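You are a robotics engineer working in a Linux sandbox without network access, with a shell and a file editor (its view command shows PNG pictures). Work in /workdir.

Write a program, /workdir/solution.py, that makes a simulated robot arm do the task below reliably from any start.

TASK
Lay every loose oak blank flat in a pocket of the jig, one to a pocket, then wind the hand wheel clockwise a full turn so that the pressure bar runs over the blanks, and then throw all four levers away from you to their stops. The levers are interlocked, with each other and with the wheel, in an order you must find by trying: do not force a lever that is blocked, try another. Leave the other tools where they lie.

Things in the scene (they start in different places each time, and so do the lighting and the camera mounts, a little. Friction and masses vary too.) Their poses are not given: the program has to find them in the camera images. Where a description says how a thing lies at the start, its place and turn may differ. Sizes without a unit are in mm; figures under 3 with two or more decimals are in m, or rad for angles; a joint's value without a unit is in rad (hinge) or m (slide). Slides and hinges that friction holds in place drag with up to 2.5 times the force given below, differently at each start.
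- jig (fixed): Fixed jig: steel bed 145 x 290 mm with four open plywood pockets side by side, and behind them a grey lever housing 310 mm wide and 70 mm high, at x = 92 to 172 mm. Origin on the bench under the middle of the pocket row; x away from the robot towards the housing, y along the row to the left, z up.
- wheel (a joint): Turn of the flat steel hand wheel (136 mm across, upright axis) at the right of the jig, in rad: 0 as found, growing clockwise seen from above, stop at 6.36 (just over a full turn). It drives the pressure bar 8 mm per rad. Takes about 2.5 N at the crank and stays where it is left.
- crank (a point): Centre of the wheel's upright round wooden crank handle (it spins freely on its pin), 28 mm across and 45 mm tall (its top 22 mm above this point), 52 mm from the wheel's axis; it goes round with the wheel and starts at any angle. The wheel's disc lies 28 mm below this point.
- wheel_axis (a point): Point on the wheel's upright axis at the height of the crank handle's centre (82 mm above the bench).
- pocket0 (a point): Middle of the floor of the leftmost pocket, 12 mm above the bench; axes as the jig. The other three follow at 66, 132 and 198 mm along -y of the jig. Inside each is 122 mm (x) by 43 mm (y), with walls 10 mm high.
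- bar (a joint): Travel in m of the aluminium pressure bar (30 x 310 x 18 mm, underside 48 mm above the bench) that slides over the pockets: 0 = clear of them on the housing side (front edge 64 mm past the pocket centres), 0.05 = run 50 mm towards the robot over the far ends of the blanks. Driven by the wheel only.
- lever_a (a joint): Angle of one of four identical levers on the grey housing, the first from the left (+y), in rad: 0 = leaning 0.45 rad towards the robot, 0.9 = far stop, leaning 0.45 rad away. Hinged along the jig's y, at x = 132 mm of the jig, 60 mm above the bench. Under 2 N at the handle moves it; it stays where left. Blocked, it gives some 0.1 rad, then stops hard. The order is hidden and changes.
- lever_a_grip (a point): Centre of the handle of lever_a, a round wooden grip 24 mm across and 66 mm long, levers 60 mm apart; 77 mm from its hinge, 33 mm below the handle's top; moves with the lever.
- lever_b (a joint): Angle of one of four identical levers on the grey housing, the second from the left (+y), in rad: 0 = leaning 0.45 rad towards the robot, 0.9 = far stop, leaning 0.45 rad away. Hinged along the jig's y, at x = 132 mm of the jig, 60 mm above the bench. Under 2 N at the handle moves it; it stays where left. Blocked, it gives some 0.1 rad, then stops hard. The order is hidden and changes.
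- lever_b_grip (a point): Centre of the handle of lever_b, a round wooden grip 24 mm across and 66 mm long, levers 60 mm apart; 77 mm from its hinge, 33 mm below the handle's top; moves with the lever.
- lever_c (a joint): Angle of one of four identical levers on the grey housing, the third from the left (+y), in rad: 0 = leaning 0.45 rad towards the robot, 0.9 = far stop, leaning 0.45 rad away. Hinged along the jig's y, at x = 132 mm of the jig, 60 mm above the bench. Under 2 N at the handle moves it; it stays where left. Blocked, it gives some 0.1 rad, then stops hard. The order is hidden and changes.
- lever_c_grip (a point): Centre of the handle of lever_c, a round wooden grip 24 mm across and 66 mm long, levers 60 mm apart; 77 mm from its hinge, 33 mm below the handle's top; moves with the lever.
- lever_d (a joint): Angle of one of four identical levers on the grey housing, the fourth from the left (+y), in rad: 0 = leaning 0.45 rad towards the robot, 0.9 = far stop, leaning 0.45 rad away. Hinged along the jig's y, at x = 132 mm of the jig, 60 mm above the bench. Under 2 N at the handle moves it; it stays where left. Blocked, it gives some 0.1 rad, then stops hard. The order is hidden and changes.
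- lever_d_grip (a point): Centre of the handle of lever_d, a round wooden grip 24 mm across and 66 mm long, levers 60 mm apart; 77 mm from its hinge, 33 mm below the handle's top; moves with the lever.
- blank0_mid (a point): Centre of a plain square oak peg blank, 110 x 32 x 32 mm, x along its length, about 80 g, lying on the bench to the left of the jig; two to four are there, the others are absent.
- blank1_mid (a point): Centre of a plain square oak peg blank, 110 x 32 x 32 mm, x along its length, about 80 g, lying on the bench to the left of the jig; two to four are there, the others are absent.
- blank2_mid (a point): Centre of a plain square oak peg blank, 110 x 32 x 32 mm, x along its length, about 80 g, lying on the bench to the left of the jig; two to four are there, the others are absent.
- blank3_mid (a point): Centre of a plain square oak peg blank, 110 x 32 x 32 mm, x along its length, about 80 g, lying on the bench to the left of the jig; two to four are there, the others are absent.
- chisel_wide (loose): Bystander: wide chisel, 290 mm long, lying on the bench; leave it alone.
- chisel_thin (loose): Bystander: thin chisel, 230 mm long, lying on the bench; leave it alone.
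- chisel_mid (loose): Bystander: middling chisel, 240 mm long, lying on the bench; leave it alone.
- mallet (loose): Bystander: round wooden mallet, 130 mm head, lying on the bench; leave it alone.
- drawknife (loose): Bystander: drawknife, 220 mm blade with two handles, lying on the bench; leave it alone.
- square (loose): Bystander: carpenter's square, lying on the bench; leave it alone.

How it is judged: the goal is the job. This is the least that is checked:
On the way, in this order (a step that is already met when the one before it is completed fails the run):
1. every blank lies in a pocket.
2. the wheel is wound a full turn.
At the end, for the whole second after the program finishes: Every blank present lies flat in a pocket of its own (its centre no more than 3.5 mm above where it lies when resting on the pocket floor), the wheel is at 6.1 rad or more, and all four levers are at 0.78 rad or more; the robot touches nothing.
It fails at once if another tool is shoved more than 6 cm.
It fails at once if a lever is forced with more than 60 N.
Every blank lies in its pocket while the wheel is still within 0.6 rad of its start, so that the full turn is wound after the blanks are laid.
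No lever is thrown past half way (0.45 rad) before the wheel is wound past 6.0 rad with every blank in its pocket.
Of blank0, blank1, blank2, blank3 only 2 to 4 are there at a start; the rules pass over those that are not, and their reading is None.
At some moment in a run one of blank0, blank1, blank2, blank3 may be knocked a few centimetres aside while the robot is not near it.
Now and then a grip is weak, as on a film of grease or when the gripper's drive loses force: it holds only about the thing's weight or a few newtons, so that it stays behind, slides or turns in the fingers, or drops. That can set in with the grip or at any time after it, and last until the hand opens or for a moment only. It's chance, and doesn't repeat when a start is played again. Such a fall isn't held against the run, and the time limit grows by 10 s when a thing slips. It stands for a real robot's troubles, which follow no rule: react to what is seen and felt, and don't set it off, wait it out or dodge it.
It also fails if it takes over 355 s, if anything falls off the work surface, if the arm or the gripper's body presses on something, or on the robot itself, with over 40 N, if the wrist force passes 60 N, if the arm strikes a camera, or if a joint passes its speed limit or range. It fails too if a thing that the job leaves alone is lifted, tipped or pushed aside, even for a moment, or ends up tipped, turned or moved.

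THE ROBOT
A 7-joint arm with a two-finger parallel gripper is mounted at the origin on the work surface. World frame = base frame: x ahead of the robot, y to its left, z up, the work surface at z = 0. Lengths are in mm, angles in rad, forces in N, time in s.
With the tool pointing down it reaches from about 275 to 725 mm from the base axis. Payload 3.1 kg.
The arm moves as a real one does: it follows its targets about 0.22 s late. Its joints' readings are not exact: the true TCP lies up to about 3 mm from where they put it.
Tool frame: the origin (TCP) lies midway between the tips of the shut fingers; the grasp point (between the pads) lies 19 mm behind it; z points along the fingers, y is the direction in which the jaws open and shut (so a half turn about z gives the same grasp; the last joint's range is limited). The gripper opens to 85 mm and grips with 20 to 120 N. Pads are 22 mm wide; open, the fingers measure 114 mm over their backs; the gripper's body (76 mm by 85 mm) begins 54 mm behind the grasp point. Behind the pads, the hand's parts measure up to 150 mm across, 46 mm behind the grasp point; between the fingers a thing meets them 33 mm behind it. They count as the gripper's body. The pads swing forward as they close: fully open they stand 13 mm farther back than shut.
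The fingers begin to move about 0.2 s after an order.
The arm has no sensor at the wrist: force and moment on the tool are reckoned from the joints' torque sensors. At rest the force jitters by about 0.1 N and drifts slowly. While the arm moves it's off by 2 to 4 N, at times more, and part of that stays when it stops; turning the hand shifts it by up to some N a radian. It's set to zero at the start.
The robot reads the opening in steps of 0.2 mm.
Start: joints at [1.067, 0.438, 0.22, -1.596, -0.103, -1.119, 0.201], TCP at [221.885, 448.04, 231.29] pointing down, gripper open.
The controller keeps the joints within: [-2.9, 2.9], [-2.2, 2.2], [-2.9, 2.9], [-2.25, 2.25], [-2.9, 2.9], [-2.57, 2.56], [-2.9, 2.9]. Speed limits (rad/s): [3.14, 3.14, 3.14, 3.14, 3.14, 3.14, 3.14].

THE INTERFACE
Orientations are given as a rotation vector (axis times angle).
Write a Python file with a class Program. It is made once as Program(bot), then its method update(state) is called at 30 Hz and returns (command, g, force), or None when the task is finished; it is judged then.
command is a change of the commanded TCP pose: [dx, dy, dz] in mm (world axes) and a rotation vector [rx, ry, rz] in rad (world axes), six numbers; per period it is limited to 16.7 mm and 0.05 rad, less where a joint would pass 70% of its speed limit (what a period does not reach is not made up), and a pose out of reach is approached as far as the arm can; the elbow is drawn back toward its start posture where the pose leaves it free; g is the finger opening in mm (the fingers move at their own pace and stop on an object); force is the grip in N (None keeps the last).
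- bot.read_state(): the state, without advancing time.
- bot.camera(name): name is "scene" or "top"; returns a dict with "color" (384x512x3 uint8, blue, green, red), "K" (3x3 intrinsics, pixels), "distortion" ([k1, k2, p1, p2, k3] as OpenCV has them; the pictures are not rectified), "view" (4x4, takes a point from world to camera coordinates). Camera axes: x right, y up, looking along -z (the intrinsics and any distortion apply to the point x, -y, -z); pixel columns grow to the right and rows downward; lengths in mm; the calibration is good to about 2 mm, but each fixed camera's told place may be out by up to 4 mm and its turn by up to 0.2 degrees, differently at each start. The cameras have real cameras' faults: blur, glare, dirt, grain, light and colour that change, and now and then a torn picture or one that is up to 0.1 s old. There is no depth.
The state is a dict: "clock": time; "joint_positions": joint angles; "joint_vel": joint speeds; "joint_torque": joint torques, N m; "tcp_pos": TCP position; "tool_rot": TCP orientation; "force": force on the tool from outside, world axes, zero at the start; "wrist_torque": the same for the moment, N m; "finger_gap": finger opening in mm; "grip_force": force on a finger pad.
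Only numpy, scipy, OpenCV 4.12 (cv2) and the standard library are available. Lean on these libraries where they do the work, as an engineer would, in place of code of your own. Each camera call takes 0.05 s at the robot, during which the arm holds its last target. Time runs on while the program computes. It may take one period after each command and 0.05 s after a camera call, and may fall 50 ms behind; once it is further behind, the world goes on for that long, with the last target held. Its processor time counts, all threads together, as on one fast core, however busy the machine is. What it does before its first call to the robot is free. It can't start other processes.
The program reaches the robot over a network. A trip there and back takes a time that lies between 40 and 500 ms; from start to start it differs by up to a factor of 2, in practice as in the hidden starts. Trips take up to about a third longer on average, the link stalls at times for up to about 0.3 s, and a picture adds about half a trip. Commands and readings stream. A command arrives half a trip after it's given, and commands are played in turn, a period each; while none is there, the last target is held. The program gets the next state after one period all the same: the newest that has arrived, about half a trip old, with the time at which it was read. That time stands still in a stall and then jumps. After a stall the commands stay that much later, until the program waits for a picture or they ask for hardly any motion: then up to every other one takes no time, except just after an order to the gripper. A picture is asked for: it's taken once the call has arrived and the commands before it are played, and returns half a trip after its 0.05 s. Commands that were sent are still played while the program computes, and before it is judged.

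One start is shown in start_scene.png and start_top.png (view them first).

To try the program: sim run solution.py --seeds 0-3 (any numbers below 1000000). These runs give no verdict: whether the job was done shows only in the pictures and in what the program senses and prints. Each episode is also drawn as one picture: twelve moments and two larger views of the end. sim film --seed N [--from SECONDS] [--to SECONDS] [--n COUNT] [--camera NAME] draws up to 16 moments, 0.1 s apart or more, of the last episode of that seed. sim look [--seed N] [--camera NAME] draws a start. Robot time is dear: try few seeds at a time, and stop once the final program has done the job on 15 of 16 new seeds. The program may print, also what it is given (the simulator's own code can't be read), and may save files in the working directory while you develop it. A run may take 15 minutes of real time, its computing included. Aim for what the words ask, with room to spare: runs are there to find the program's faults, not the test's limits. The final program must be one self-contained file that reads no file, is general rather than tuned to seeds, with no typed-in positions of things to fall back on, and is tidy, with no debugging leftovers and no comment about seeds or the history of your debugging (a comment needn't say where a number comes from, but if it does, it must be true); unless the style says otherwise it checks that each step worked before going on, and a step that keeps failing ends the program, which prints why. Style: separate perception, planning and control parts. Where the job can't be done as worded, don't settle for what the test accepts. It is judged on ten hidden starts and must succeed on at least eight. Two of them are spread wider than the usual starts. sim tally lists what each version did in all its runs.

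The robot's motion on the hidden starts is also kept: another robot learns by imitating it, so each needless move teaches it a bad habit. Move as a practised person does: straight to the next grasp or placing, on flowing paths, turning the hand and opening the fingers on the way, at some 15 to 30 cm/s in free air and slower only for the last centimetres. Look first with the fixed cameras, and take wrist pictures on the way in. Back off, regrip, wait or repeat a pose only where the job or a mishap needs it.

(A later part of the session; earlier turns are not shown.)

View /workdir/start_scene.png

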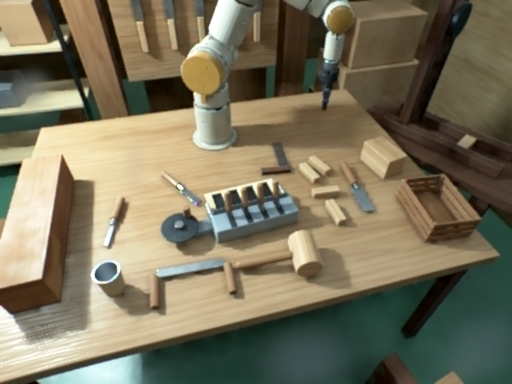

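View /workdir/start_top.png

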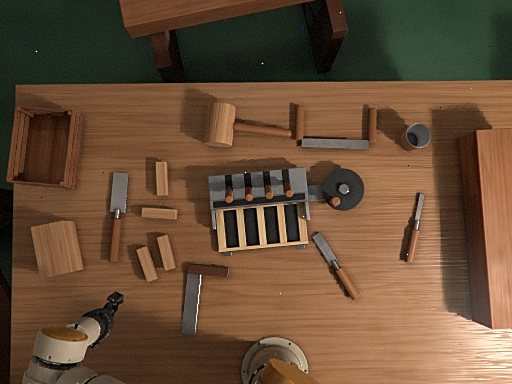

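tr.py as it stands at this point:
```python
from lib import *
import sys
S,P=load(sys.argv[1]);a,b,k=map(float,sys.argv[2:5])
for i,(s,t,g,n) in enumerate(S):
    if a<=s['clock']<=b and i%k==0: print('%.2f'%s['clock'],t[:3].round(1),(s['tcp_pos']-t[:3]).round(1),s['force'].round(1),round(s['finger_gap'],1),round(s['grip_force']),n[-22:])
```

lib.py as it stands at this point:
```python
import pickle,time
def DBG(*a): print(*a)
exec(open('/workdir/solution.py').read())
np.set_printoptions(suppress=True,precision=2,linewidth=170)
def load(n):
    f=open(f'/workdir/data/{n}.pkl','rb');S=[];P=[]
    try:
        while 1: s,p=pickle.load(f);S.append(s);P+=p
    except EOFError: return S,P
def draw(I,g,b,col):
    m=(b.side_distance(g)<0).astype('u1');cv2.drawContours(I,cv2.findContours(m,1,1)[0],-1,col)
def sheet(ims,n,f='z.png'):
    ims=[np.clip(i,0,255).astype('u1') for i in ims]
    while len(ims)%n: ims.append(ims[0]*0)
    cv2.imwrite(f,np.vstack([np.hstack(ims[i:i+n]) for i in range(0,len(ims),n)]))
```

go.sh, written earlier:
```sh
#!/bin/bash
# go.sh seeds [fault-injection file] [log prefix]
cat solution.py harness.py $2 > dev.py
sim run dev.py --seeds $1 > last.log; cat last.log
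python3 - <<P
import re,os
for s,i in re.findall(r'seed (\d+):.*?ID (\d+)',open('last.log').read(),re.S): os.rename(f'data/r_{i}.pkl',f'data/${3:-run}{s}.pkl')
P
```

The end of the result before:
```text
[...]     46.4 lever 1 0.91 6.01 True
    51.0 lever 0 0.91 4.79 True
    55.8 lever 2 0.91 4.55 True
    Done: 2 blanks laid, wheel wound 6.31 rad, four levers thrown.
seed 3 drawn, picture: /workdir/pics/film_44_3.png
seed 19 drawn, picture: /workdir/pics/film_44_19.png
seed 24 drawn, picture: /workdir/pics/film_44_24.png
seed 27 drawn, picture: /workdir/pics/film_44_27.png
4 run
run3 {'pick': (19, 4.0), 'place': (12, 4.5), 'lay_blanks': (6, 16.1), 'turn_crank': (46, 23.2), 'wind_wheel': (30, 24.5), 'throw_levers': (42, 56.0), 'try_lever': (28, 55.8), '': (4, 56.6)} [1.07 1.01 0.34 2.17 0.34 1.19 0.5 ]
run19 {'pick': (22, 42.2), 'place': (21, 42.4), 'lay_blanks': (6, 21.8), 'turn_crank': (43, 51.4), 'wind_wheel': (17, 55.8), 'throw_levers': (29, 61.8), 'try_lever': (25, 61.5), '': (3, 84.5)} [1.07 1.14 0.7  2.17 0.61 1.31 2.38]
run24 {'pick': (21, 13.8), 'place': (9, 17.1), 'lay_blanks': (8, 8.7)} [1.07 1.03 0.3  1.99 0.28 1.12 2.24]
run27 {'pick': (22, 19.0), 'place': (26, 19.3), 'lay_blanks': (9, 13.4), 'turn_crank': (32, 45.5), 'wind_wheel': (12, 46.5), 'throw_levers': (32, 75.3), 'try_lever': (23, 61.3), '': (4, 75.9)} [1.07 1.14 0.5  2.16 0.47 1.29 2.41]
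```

```bash
cd /workdir; python3 tr.py run24 13.2 16.5 5; python3 tr.py run24 16.5 18 2; echo; python3 tr.py run19 26.5 27.8 3; echo; python3 tr.py run3 19 25 5; echo;  python3 tr.py run19 50 56 5; echo; python3 tr.py run3 55.2 56.4 2; sim film --seed 24 --from 13.8 --to 17.2 --n 6
```

View /workdir/pics/film_44_24.png

```text
13.25 [523.7 358.3  14. ] [-0.6 -0.5  7.4] [3.2 0.2 2. ] 55.9 0 wer_around/arrive/wait
13.75 [523.7 358.3  14. ] [-0.9 -0.7 -1.9] [ 3.  -0.   0.8] 46.4 0 next/pick/gripped/wait
13.92 [523.7 358.3  14. ] [-0.7 -0.6 -1.9] [2.2 0.2 2. ] 31.6 22 next/pick/gripped/wait
14.08 [523.7 358.3  24.9] [ -0.9  -0.4 -12.3] [ 2.7  0.3 -0.5] 31.6 21 next/place/move/follow
14.24 [523.7 358.3  57.6] [ -0.2  -0.2 -44. ] [ 2.6  0.6 -1.3] 31.6 21 next/place/move/follow
14.42 [522.8 355.5  90.8] [  1.5   3.9 -71.9] [ 3.9  2.3 -2.9] 31.6 21 next/place/move/follow
14.58 [517.1 338.4 104.1] [  5.9  19.5 -63.8] [ 4.4 -0.1 -4.9] 31.6 21 next/place/move/follow
14.75 [504.9 301.5 105. ] [ 17.3  55.3 -31.9] [ 2.5  1.5 -3. ] 31.6 21 next/place/move/follow
14.92 [490.4 257.6 105. ] [32.6 92.  -7. ] [5.2 4.1 0.1] 31.6 21 next/place/move/follow
15.08 [475.9 213.8 105. ] [ 37.2 107.4   0.4] [ 5.1  3.7 -1. ] 31.6 21 next/place/move/follow
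15.25 [461.4 169.9 105. ] [ 39.5 110.7   2.6] [ 4.6  3.9 -0.5] 31.6 21 next/place/move/follow
15.42 [450.7 124.9 105. ] [ 36.3 112.5   3.3] [ 3.3  3.2 -0.6] 31.6 21 next/place/move/follow
15.57 [446.3  79.  105. ] [ 26.8 117.1   3.5] [ 2.6  3.9 -0.8] 31.6 21 next/place/move/follow
15.75 [447.2  32.7 105. ] [ 11.9 117.3   3.5] [ 1.7  2.5 -2.2] 31.6 21 next/place/move/follow
15.92 [448.6 -11.3 105. ] [  2.9 115.8   3.6] [ 0.9  3.1 -0.8] 31.6 21 next/place/move/follow
16.08 [449.4 -36.4  97.3] [ 0.2 94.8 11.4] [ 0.1  2.8 -1.2] 31.6 21 next/place/move/follow
16.24 [449.7 -43.1  72.9] [ 0.4 58.  35.7] [ 0.8  2.5 -1.9] 31.6 21 next/place/move/follow
16.42 [449.7 -43.1  50.8] [ 2.5 20.  56.6] [-0.5  3.  -0.9] 31.6 21 next/place/move/follow
16.55 [449.7 -43.1  44.5] [ 5.2  6.9 53.3] [0.3 2.  1.1] 31.6 21 next/place/move/follow
16.61 [449.7 -43.1  41.6] [ 5.5  4.2 48.2] [0.9 1.3 0.4] 31.6 21 next/place/move/follow
16.68 [449.7 -43.1  38.6] [ 4.9  0.3 39.7] [-0.1  1.3 -0.2] 31.6 21 next/place/move/follow
16.75 [449.7 -43.1  35.6] [ 3.8 -2.3 33.9] [-2.9  1.5  8.1] 31.6 23 next/place/move/follow
16.82 [449.7 -43.1  32.6] [ 3.  -2.7 29.5] [-3.4  2.2  7.3] 31.6 23 next/place/move/follow
16.88 [449.7 -43.1  29.7] [ 2.3 -2.8 27.5] [-3.5  2.5  7.2] 31.6 23 next/place/move/follow
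16.95 [449.7 -43.1  28. ] [ 2.  -2.9 24.4] [-3.1  2.3  7.7] 31.6 24 next/place/move/follow
17.02 [449.7 -43.1  28. ] [ 1.9 -2.9 20.8] [-1.8  2.1  8.1] 31.6 24 next/place/arrive/wait

26.61 [563.4 354.6  14. ] [ 1.2 -1.1  0.9] [ 0.9  0.2 -0.4] 55.9 0 next/pick/gripped/wait
26.71 [563.4 354.6  14. ] [ 1.1 -1.2  0.5] [ 1.4  0.2 -0.3] 47.7 0 next/pick/gripped/wait
26.81 [563.4 354.6  14. ] [ 0.6 -0.6  0.3] [1.5 0.1 1. ] 32.7 2 next/pick/gripped/wait
26.91 [563.4 354.6  14. ] [ 0.6 -0.2  0.5] [ 1.7  0.2 -1.4] 31.6 21 next/pick/gripped/wait
27.01 [563.4 354.6  18. ] [ 0.5 -0.2 -3.5] [ 1.3 -0.   0. ] 31.6 21 next/place/move/follow
27.11 [563.4 354.6  29.9] [  0.3  -0.3 -15.7] [ 1.2  0.3 -0.5] 31.8 9 next/place/move/follow
27.21 [563.4 354.6  49.9] [  0.1  -0.5 -35.8] [ 1.3  0.2 -1.7] 31.8 6 next/place/move/follow
27.31 [563.4 354.6  74.2] [ -0.1  -0.6 -60.1] [ 2.6  1.3 -2.2] 31.8 6 next/place/move/follow
27.41 [563.2 351.5  91.3] [ -2.    0.2 -70.7] [ 2.6 -0.4 -4.2] 31.8 5 next/place/move/follow
27.51 [562.7 342.6 101. ] [ -3.1  11.1 -62.6] [ 1.4  1.2 -4.8] 26.0 0 next/place/move/follow
27.61 [562.7 342.6 102.7] [ -2.1  13.8 -41.7] [ 1.9  1.9 -2.3] 9.9 0 y_blanks/travel/follow
27.71 [562.6 342.5 112.1] [ -1.4  12.3 -32.3] [ 1.4  3.2 -2.3] 0.0 0 y_blanks/travel/follow

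19.09 [ 547.4 -279.6   77. ] [-0.5  0.2  2.5] [ 0.2 -3.1 -0.9] 52.0 0 urn_crank/gripped/wait
19.27 [ 547.4 -279.6   77. ] [ 0.2 -0.2  0.7] [-0.8 -3.4  0.4] 52.0 0 urn_crank/gripped/wait
19.43 [ 547.4 -279.6   77. ] [-0.3  0.1 -0.7] [-0.4 -3.7  0.5] 42.6 0 urn_crank/gripped/wait
19.59 [ 547.4 -279.6   77. ] [-0.5  0.3 -1.4] [-0.9 -2.5  7.9] 27.3 22 urn_crank/gripped/wait
19.76 [ 554.6 -285.8   77. ] [-7.7  6.3 -1.5] [-0.9 -1.6 12.5] 27.3 23 wind_wheel/turn_crank
19.93 [ 563.  -297.1   77.1] [-15.5  17.3  -1.5] [-2.2 -0.9 13.5] 27.3 23 wind_wheel/turn_crank
20.09 [ 568.  -310.2   77.1] [-16.8  27.3  -1.3] [ -5.7  -0.3 -10.7] 27.3 21 wind_wheel/turn_crank
20.27 [ 569.3 -324.2   77. ] [-8.5 29.5 -1.2] [ -5.5  -1.2 -12.6] 27.3 21 wind_wheel/turn_crank
20.43 [ 566.9 -338.    77. ] [-0.8 31.2 -1.2] [ -5.4   1.8 -15.6] 27.3 21 wind_wheel/turn_crank
20.60 [ 560.9 -350.6   76.9] [ 7.3 29.5 -1.1] [ -2.9   1.7 -18.3] 27.3 21 wind_wheel/turn_crank
20.77 [ 551.7 -361.2   76.9] [14.7 26.5 -0.9] [ -3.4   2.4 -20.8] 27.3 21 wind_wheel/turn_crank
20.93 [ 540.  -369.    76.8] [21.1 21.6 -0.9] [ -0.7   3.5 -23. ] 27.3 21 wind_wheel/turn_crank
21.10 [ 526.5 -373.2   76.7] [26.2 14.8 -1. ] [-5.   8.4 -8.4] 27.3 22 wind_wheel/turn_crank
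21.27 [ 512.3 -373.5   76.7] [30.6  7.7 -1.1] [-3.1  9.2  1.1] 27.3 23 wind_wheel/turn_crank
21.43 [ 498.5 -370.2   76.7] [32.9 -0.6 -1.1] [ 2.6  6.9 -2.6] 27.3 23 wind_wheel/turn_crank
21.59 [ 486.2 -363.4   76.7] [32.9 -9.6 -0.9] [ 4.2  2.6 -7.8] 27.3 23 wind_wheel/turn_crank
21.76 [ 476.1 -353.6   76.7] [ 29.4 -18.2  -0.9] [  5.4  -1.7 -11.9] 27.3 22 wind_wheel/turn_crank
21.93 [ 469.  -341.5   76.7] [ 23.3 -25.6  -0.8] [  5.3  -3.6 -14.4] 27.3 22 wind_wheel/turn_crank
22.10 [ 465.4 -327.9   76.6] [ 15.4 -31.4  -0.7] [  7.2  -1.5 -16.8] 27.3 22 wind_wheel/turn_crank
22.27 [ 465.6 -313.9   76.5] [  6.6 -35.2  -0.6] [  5.2  -5.5 -18.6] 27.3 22 wind_wheel/turn_crank
22.43 [ 469.4 -300.4   76.5] [ -3.7 -34.5  -0.5] [ -0.1  -7.2 -20. ] 27.3 21 wind_wheel/turn_crank
22.59 [ 476.8 -288.4   76.4] [-12.9 -29.8  -0.4] [ -5.6  -8.  -21.8] 27.3 21 wind_wheel/turn_crank
22.77 [ 487.  -278.9   76.3] [-20.  -24.2  -0.3] [ -6.1  -5.8 -20. ] 27.3 21 wind_wheel/turn_crank
22.93 [ 499.4 -272.4   76.3] [-25.8 -18.2  -0.2] [ -5.2  -3.9 -18.3] 27.3 22 wind_wheel/turn_crank
23.09 [ 513.2 -269.5   76.1] [-31.1 -11.9   0.2] [ -2.8  -7.  -40.4] 27.1 22 wind_wheel/turn_crank
23.27 [ 527.2 -270.4   75.9] [-31.   -2.5   0.4] [ -2.9  -4.8 -41.3] 27.1 23 wind_wheel/turn_crank
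23.43 [ 538.4 -274.    75.8] [-29.2   4.5   0.5] [ -4.3  -5.5 -39.5] 27.1 23 wind_wheel/turn_crank
23.60 [ 542.8 -276.2   75.6] [-19.    6.5   0.6] [ -4.7  -3.  -35.8] 27.1 24 wind_wheel/turn_crank
23.77 [ 547.  -278.9   75.5] [-10.9   5.8   0.6] [ -6.5  -5.8 -30.3] 27.1 24 wind_wheel/turn_crank
23.93 [ 548.9 -280.3   75.4] [-7.6  5.   0.7] [ -9.6  -9.9 -29.2] 27.1 24 turn_crank/arrive/wait
24.10 [ 548.9 -280.3   75.4] [-3.4  2.3  0.6] [ -9.8  -9.1 -27.1] 27.1 24 turn_crank/arrive/wait
24.26 [ 548.9 -280.3   75.4] [-1.2  0.7  0.6] [-10.7  -8.5 -26.1] 27.1 24 wind_wheel/let_go/wait
24.43 [ 548.9 -280.3   75.4] [-0.7  0.4  0.6] [-11.1  -8.1 -26.3] 27.1 24 wind_wheel/let_go/wait
24.60 [ 548.9 -280.3   76. ] [4.7 0.7 3.5] [-1.5 -2.3  0.7] 38.1 0 nd_wheel/travel/follow
24.76 [ 548.9 -280.3   91. ] [  5.    0.2 -12.1] [-0.6 -2.5 -0.7] 40.0 0 nd_wheel/travel/follow
24.93 [ 548.9 -280.3  127.9] [  3.1  -0.9 -49.4] [ 0.3 -2.1 -1.7] 40.0 0 nd_wheel/travel/follow

50.14 [ 572.7 -402.1   77. ] [-1.2 -1.8  0.6] [ 1.8 -1.  -0.6] 35.0 0 urn_crank/gripped/wait
50.31 [ 572.5 -401.7   77. ] [ 0.2 -1.4  0.9] [1.8 3.7 4.5] 27.3 24 wind_wheel/turn_crank
50.48 [ 566.6 -391.4   77. ] [  6.2 -11.5   0.8] [0.4 2.1 7.9] 27.3 24 wind_wheel/turn_crank
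50.64 [ 562.8 -377.9   77.1] [ 10.  -25.    0.6] [-1.3  1.6 22.9] 27.3 25 wind_wheel/turn_crank
50.81 [ 562.8 -363.9   77.2] [  6.6 -33.9   0.5] [ 1.8 -6.5 20.8] 27.3 25 wind_wheel/turn_crank
50.98 [ 566.5 -350.4   77.2] [ -2.4 -35.4   0.4] [-2.2 -7.3 22. ] 27.3 25 wind_wheel/turn_crank
51.13 [ 573.7 -338.3   77.3] [-11.5 -34.7   0.3] [-7.1 -5.8 26.6] 27.3 26 wind_wheel/turn_crank
51.31 [ 583.6 -328.6   77.5] [-19.8 -29.9   0.1] [-13.6  -0.9  32.8] 27.3 27 wind_wheel/turn_crank
51.48 [ 595.5 -321.9   77.6] [-25.8 -22.9  -0.1] [-18.2   4.3  37.6] 27.3 27 wind_wheel/turn_crank
51.64 [ 609.1 -318.7   77.7] [-27.7 -12.4   0.1] [-4.8 -0.2  9.6] 27.3 24 wind_wheel/turn_crank
51.81 [ 623.1 -319.4   77.8] [-31.5  -5.4   0.1] [-6.6  3.3 10. ] 27.3 24 wind_wheel/turn_crank
51.98 [ 636.3 -323.7   77.8] [-30.9   3.3  -0. ] [-4.6  5.9  8.9] 27.3 24 wind_wheel/turn_crank
52.14 [ 648.  -331.5   77.8] [-28.1  11.5  -0. ] [-4.8  5.8  9.7] 27.3 24 wind_wheel/turn_crank
52.31 [ 657.1 -342.2   77.8] [-23.8  19.1  -0. ] [-5.3 -3.9  7.3] 27.3 24 wind_wheel/turn_crank
52.48 [ 663.  -354.9   77.9] [-17.9  25.3  -0.1] [-6.  -3.   8.9] 27.3 24 wind_wheel/turn_crank
52.64 [ 665.3 -368.7   77.9] [-10.3  29.8  -0.2] [-5.1 -0.8 11.3] 27.3 24 wind_wheel/turn_crank
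52.81 [ 663.8 -382.7   77.9] [-1.9 32.3 -0.3] [-4.9  1.6 12.1] 27.3 24 wind_wheel/turn_crank
52.98 [ 658.7 -395.7   78. ] [ 7.1 32.7 -0.3] [-3.2  3.9 12.1] 27.3 24 wind_wheel/turn_crank
53.14 [ 650.2 -406.9   78. ] [16.  31.  -0.3] [-0.6  4.1 11.2] 27.3 24 wind_wheel/turn_crank
53.31 [ 639.1 -415.5   78. ] [24.3 26.9 -0.3] [5.3 2.7 6.1] 27.3 24 wind_wheel/turn_crank
53.48 [ 626.1 -420.7   78. ] [30.4 19.2 -0.3] [8.8 0.5 8.1] 27.3 24 wind_wheel/turn_crank
53.64 [ 612.2 -422.3   78.1] [34.2 10.2 -0.6] [ 7.2 -1.5 19.8] 27.3 25 wind_wheel/turn_crank
53.81 [ 598.4 -420.3   78.2] [36.1  1.4 -0.5] [10.2 -7.4 14. ] 27.3 24 wind_wheel/turn_crank
53.98 [ 585.7 -414.7   78.2] [33.8 -8.  -0.6] [  6.8 -10.1  12. ] 27.3 24 wind_wheel/turn_crank
54.14 [ 577.8 -408.8   78.3] [ 26.8 -13.3  -0.6] [  4.6 -11.3  13.6] 27.3 24 wind_wheel/turn_crank
54.31 [ 574.3 -405.3   78.3] [ 16.6 -12.2  -0.6] [ 2.6 -8.3 14.7] 27.3 24 wind_wheel/turn_crank
54.47 [ 571.2 -401.5   78.4] [ 11.3 -11.   -0.7] [ 5.7 -1.8 15.6] 27.3 25 wind_wheel/turn_crank
54.64 [ 570.4 -400.3   78.4] [ 7.4 -8.3 -0.7] [ 6.5 -1.7 14.7] 27.3 25 turn_crank/arrive/wait
54.81 [ 570.4 -400.3   78.4] [ 3.9 -4.6 -0.7] [ 5.8 -2.1 15. ] 27.3 25 turn_crank/arrive/wait
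54.98 [ 570.4 -400.3   78.4] [ 2.5 -3.  -0.7] [ 6.4 -2.5 15.2] 27.3 25 turn_crank/arrive/wait
55.14 [ 570.4 -400.3   78.4] [ 2.3 -2.7 -0.7] [ 6.8 -2.4 15.6] 27.3 25 turn_crank/arrive/wait
55.31 [ 570.4 -400.3   78.4] [ 2.3 -2.6 -0.7] [ 6.8 -2.3 15.7] 27.3 25 turn_crank/arrive/wait
55.48 [ 570.4 -400.3   78.4] [ 2.3 -2.6 -0.7] [ 6.8 -2.2 15.7] 27.3 25 eel/let_go/set_fingers
55.64 [ 570.4 -400.3   78.4] [ 2.3 -2.6 -0.7] [ 7.  -2.3 15.6] 27.3 25 wind_wheel/let_go/wait
55.81 [ 570.4 -400.3   78.4] [ 2.  -2.5 -0.9] [ 8.7 -4.1  2.5] 28.6 0 wind_wheel/let_go/wait
55.96 [ 570.4 -400.3   85.4] [ -0.3   0.  -10.4] [ 3.2 -0.7 -0.1] 40.0 0 nd_wheel/travel/follow

55.20 [575.5 -81.5 149. ] [-22.8   2.4   3.9] [-2.4 -4.3 -1. ] 0.0 1 evers/try_lever/follow
55.27 [576.8 -81.5 148.6] [-15.9   3.1   3.4] [-2.3 -4.3 -0.2] 0.0 1 evers/try_lever/follow
55.33 [578.  -81.5 148.2] [-11.3   3.3   2.7] [-2.5 -4.9  1.1] 0.0 1 evers/try_lever/follow
55.41 [579.3 -81.5 147.8] [-8.7  3.1  2.2] [-2.6 -1.8  1. ] -0.0 1 evers/try_lever/follow
55.47 [580.5 -81.5 147.3] [-8.1  2.9  2.1] [-3.4 -0.7  0. ] -0.0 1 evers/try_lever/follow
55.53 [581.8 -81.5 146.8] [-7.8  2.2  2.2] [-4.  -0.8 -0.2] -0.0 1 evers/try_lever/follow
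55.61 [582.5 -81.4 146.5] [-6.9  1.3  2.1] [-4.  -0.9 -0. ] -0.0 1 evers/try_lever/follow
55.67 [582.8 -81.4 146.4] [-6.   0.8  1.9] [-4.1 -0.7  0.4] -0.0 1 /try_lever/arrive/wait
55.73 [582.8 -81.4 146.4] [-4.7  0.5  1.5] [-7.3 -0.4  3.8] -0.0 3 /try_lever/arrive/wait
55.80 [575.1 -81.2 149.6] [ 3.5  0.1 -2.1] [-14.6   2.2  14.1] -0.0 9 ry_lever/recoil/follow
55.88 [570.8 -81.1 151.7] [ 8.1 -0.1 -4.4] [-21.6   4.7  24. ] -0.0 14 eave_lever/move/follow
55.94 [568.7 -81.1 153.8] [10.4 -0.1 -6.6] [-25.8   5.6  29.5] -0.0 17 eave_lever/move/follow
56.01 [564.2 -81.2 158.2] [ 14.8  -0.  -11.1] [-26.4   6.   30.3] -0.0 17 eave_lever/move/follow
56.08 [558.1 -81.2 164.3] [ 20.8   0.  -17.1] [-21.5   4.8  28.4] -0.0 15 eave_lever/move/follow
56.13 [553.7 -81.3 168.8] [ 24.1   0.4 -20.9] [-1.  -1.7  2.5] -0.0 1 eave_lever/move/follow
56.21 [551.6 -81.3 170.9] [ 22.    0.2 -22.5] [-0.4 -3.1 -2.1] 0.0 0 eave_lever/move/follow
56.27 [551.2 -81.3 171.3] [ 19.3   1.3 -20.1] [ 1.2 -3.4 -4. ] 0.0 0 eave_lever/arrive/wait
56.34 [551.2 -81.3 171.3] [ 15.6   1.5 -15.2] [ 1.4 -3.4 -4.4] 0.0 0 eave_lever/arrive/wait
picture: /workdir/pics/part_0_24.png
```

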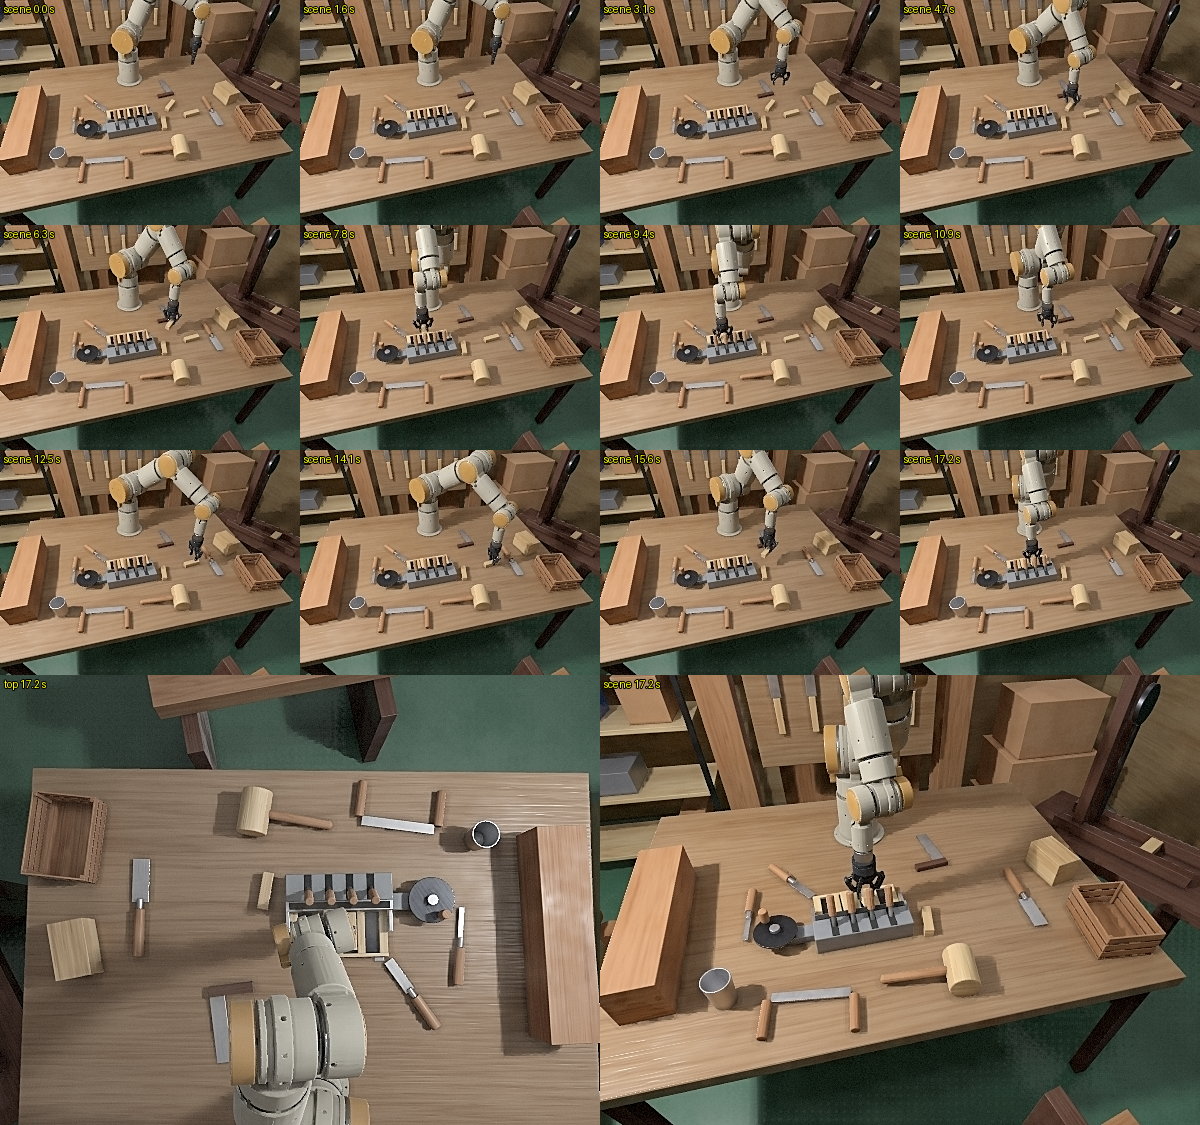

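```bash
cd /workdir; cat > f_grip.py <<'E'

def _run(self):
    arm,bench=self.arm,self.bench
    b,g,p=plan_next(bench,arm.target[3])
    yield from self.pick(g)
    yield from arm.move([(at_height(arm.target,22),NEAR,0)])
    for o in (15,22,25,27,28,29,30,30.5,31,31.5,32):
        arm.opening=o
        yield from arm.wait(lambda:False,.7)
        DBG(o,arm.gap,arm.state['grip_force'],arm.force)
Job.run=_run
E
./go.sh 3 f_grip.py g
```

```text
seed 3: ran (13.7 s, 0.3 s of it while the program computed)
  peaks (forces smoothed over 0.04 s; joint_speed as a share of its limit): {'wrist_N': 14.0, 'joint_speed': 0.13}
  printed:
    ID 245967
    2.5 moved? 0.99 0.99
    5.1 15 31.60 21.03 [-1.11 -0.53 -3.37]
    5.8 22 31.60 21.03 [-1.06 -0.23 -3.34]
    6.5 25 31.60 21.03 [-0.92  0.09 -3.24]
    7.2 27 31.60 21.03 [-0.77  0.08 -3.13]
    8.0 28 31.60 21.03 [-0.82  0.29 -3.37]
    8.7 29 31.60 21.03 [-0.93  0.02 -3.38]
    9.4 30 31.60 21.03 [-1.02 -0.21 -3.02]
    10.1 30.5 31.82 10.51 [-0.96 -0.02 -3.28]
    10.8 31 31.82 9.98 [-0.88 -0.07 -3.29]
    11.6 31.5 31.82 11.42 [-1.25 -0.02 -3.04]
    12.3 32 32.03 0.06 [-1.11 -0.08 -2.62]
seed 3 drawn, picture: /workdir/pics/film_45_3.png
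1 run
```

```bash
cd /workdir; cat > f_grip.py <<'E'

def _run(self):
    arm,bench=self.arm,self.bench
    b,g,p=plan_next(bench,arm.target[3])
    yield from self.pick(g)
    yield from arm.move([(at_height(arm.target,18),NEAR,0)])
    def ramp(ds):
        w=arm.gap;o=[]
        for d in ds:
            arm.opening=0
            yield from arm.wait(lambda:False,.3)
            arm.opening=w-d
            yield from arm.wait(lambda:False,.6)
            o.append((d,round(arm.state['grip_force'])))
        DBG(w,o)
    yield from ramp((1.5,1.2,.9,.6,.3,0.1,.6))
    yield from arm.move([(at_height(arm.target,7),SLOW,0)])
    yield from arm.wait(lambda:False,.6)
    DBG(arm.force,arm.position,arm.state['grip_force'])
    yield from arm.let_go(46)
    yield from self.go_to_crank()
    yield from arm.arrive(5.)
    yield from self.lower_around(self.crank_at(0), NEAR, "crank")
    yield from arm.set_fingers(0.0)
    yield from arm.gripped(28,52)
    yield from ramp((1.5,1.2,.9,.6,.3,0,-.3))
Job.run=_run
E
./go.sh 3,10,17 f_grip.py g | grep -v -e ID -e moved -e drawn
```

```text
seed 3: stopped at 11.57 s: the force at the wrist passed 60 N (11.57 s, 0.3 s of it while the program computed)
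  peaks (forces smoothed over 0.04 s; joint_speed as a share of its limit): {'wrist_N': 60.53, 'joint_speed': 0.13}
  printed:
    10.8 31.60 [(1.5, 21), (1.2, 21), (0.9, 21), (0.6, 21), (0.3, 21), (0.1, 20), (0.6, 21)]
seed 10: stopped at 12.19 s: the force at the wrist passed 60 N (12.19 s, 0.38 s of it while the program computed)
  peaks (forces smoothed over 0.04 s; joint_speed as a share of its limit): {'wrist_N': 60.43, 'joint_speed': 0.23}
  printed:
    11.3 31.60 [(1.5, 21), (1.2, 21), (0.9, 21), (0.6, 21), (0.3, 21), (0.1, 19), (0.6, 20)]
seed 17: stopped at 12.78 s: the force at the wrist passed 60 N (12.78 s, 0.31 s of it while the program computed)
  peaks (forces smoothed over 0.04 s; joint_speed as a share of its limit): {'wrist_N': 60.05, 'joint_speed': 0.16}
  printed:
    11.8 31.60 [(1.5, 21), (1.2, 21), (0.9, 21), (0.6, 21), (0.3, 21), (0.1, 21), (0.6, 21)]
3 run
```

```bash
cd /workdir; python3 - <<'E'
from lib import *
for n in('g3','g10'):
    S,P=load(n);o=None
    for s,t,g,k in S:
        if s['clock']<4.3: continue
        if g!=o: print('\n%.1f g=%.1f:'%(s['clock'],g),end=' ');o=g
        print(round(s['grip_force']),end=' ')
    print()
E
python3 tr.py g3 11 12 1
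```

```text

4.3 g=0.0: 22 22 22 22 22 23 23 23 23 
4.6 g=30.1: 23 22 22 22 22 22 22 22 22 21 21 21 21 21 21 21 21 21 
5.2 g=0.0: 21 21 21 21 21 21 21 21 21 
5.5 g=30.4: 21 21 21 21 21 21 21 21 21 21 21 21 21 21 21 21 21 21 
6.1 g=0.0: 21 21 21 21 21 21 21 21 21 
6.4 g=30.7: 21 21 21 21 21 21 21 21 21 21 21 21 21 21 21 21 21 21 
7.0 g=0.0: 21 21 21 21 21 21 21 21 21 
7.3 g=31.0: 21 21 21 21 21 21 21 21 21 21 21 21 21 21 21 21 21 21 21 
8.0 g=0.0: 21 21 21 21 21 21 21 21 21 21 
8.3 g=31.3: 21 21 21 21 21 21 21 21 21 21 21 21 21 21 21 21 21 21 
8.9 g=0.0: 21 21 21 21 21 21 21 21 21 21 
9.2 g=31.5: 21 21 21 21 21 21 21 21 21 21 21 21 21 21 21 21 21 21 
9.8 g=0.0: 20 18 18 18 18 18 18 18 18 18 
10.1 g=31.0: 18 18 21 21 21 21 21 21 21 21 21 21 21 21 21 21 21 21 21 21 21 21 21 21 21 21 21 21 21 21 21 21 21 21 21 21 26 28 27 28 29 

4.3 g=0.0: 0 0 0 0 0 0 0 0 0 0 21 22 21 21 21 21 21 21 21 21 21 21 21 21 21 21 21 
5.2 g=30.1: 21 21 21 21 21 21 21 21 21 21 21 21 21 21 21 21 21 21 21 
5.8 g=0.0: 21 21 21 21 21 21 21 21 21 
6.2 g=30.4: 21 21 21 21 21 21 21 21 21 21 21 21 21 21 21 21 21 21 
6.8 g=0.0: 21 21 21 21 21 21 21 21 21 
7.0 g=30.7: 21 21 21 21 21 21 21 21 21 21 21 21 21 21 21 21 21 21 
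7.7 g=0.0: 21 21 21 21 21 21 21 21 21 
8.0 g=31.0: 21 21 21 21 21 21 21 21 21 21 21 21 21 21 21 21 21 21 
8.6 g=0.0: 21 21 21 21 21 21 21 21 21 21 
8.9 g=31.3: 21 21 21 21 21 21 21 21 21 21 21 21 21 21 21 21 21 21 
9.5 g=0.0: 21 21 21 21 21 21 21 21 21 
9.8 g=31.5: 21 21 21 21 21 21 21 21 21 21 21 21 21 21 21 21 21 21 19 
10.4 g=0.0: 19 19 19 19 19 19 19 19 19 19 
10.8 g=31.0: 19 20 20 20 20 20 20 20 20 20 20 20 20 20 20 20 20 20 20 20 20 20 20 20 20 20 20 20 20 20 20 20 20 25 27 27 28 29 29 30 31 31 
11.02 [369.7 338.6   7.5] [ 0.1  0.1 10.5] [-0.4 -0.5 -2.7] 31.6 21 move/follow
11.05 [369.7 338.6   7. ] [ 0.1  0.1 11. ] [-0.3 -0.5 -2.7] 31.6 21 move/follow
11.08 [369.7 338.6   7. ] [ 0.1  0.1 11. ] [-0.1 -0.4 -3. ] 31.6 21 wait
11.12 [369.7 338.6   7. ] [ 0.1  0.1 11. ] [-0.1 -0.6 -2.8] 31.6 21 wait
11.14 [369.7 338.6   7. ] [ 0.2  0.1 11. ] [-0.3 -1.  -3. ] 31.6 21 wait
11.18 [369.7 338.6   7. ] [ 0.6  0.7 11. ] [-0.5 -0.7 -2.4] 31.6 21 wait
11.22 [369.7 338.6   7. ] [ 1.2  1.3 10.9] [-0.7 -1.5 -2.3] 31.6 21 wait
11.25 [369.7 338.6   7. ] [ 1.7  1.9 10.5] [-0.8 -0.9 -1.8] 31.6 21 wait
11.28 [369.7 338.6   7. ] [1.7 2.1 9.3] [-0.4 -1.1 -2.1] 31.6 21 wait
11.32 [369.7 338.6   7. ] [1.3 1.9 7.7] [-0.7 -1.  -0.4] 31.6 21 wait
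11.34 [369.7 338.6   7. ] [1.3 2.  7.3] [-11.7  -3.9  37.8] 31.6 26 wait
11.38 [369.7 338.6   7. ] [1.7 2.1 7.2] [-12.   -3.6  54.6] 31.6 28 wait
11.41 [369.7 338.6   7. ] [1.8 2.2 6.8] [-8.8 -1.4 49.1] 31.6 27 wait
11.44 [369.7 338.6   7. ] [2.  2.3 6. ] [-9.9 -1.5 48.1] 31.6 28 wait
11.47 [369.7 338.6   7. ] [2.  2.4 5.6] [-11.    0.   54.7] 31.6 29 wait
```

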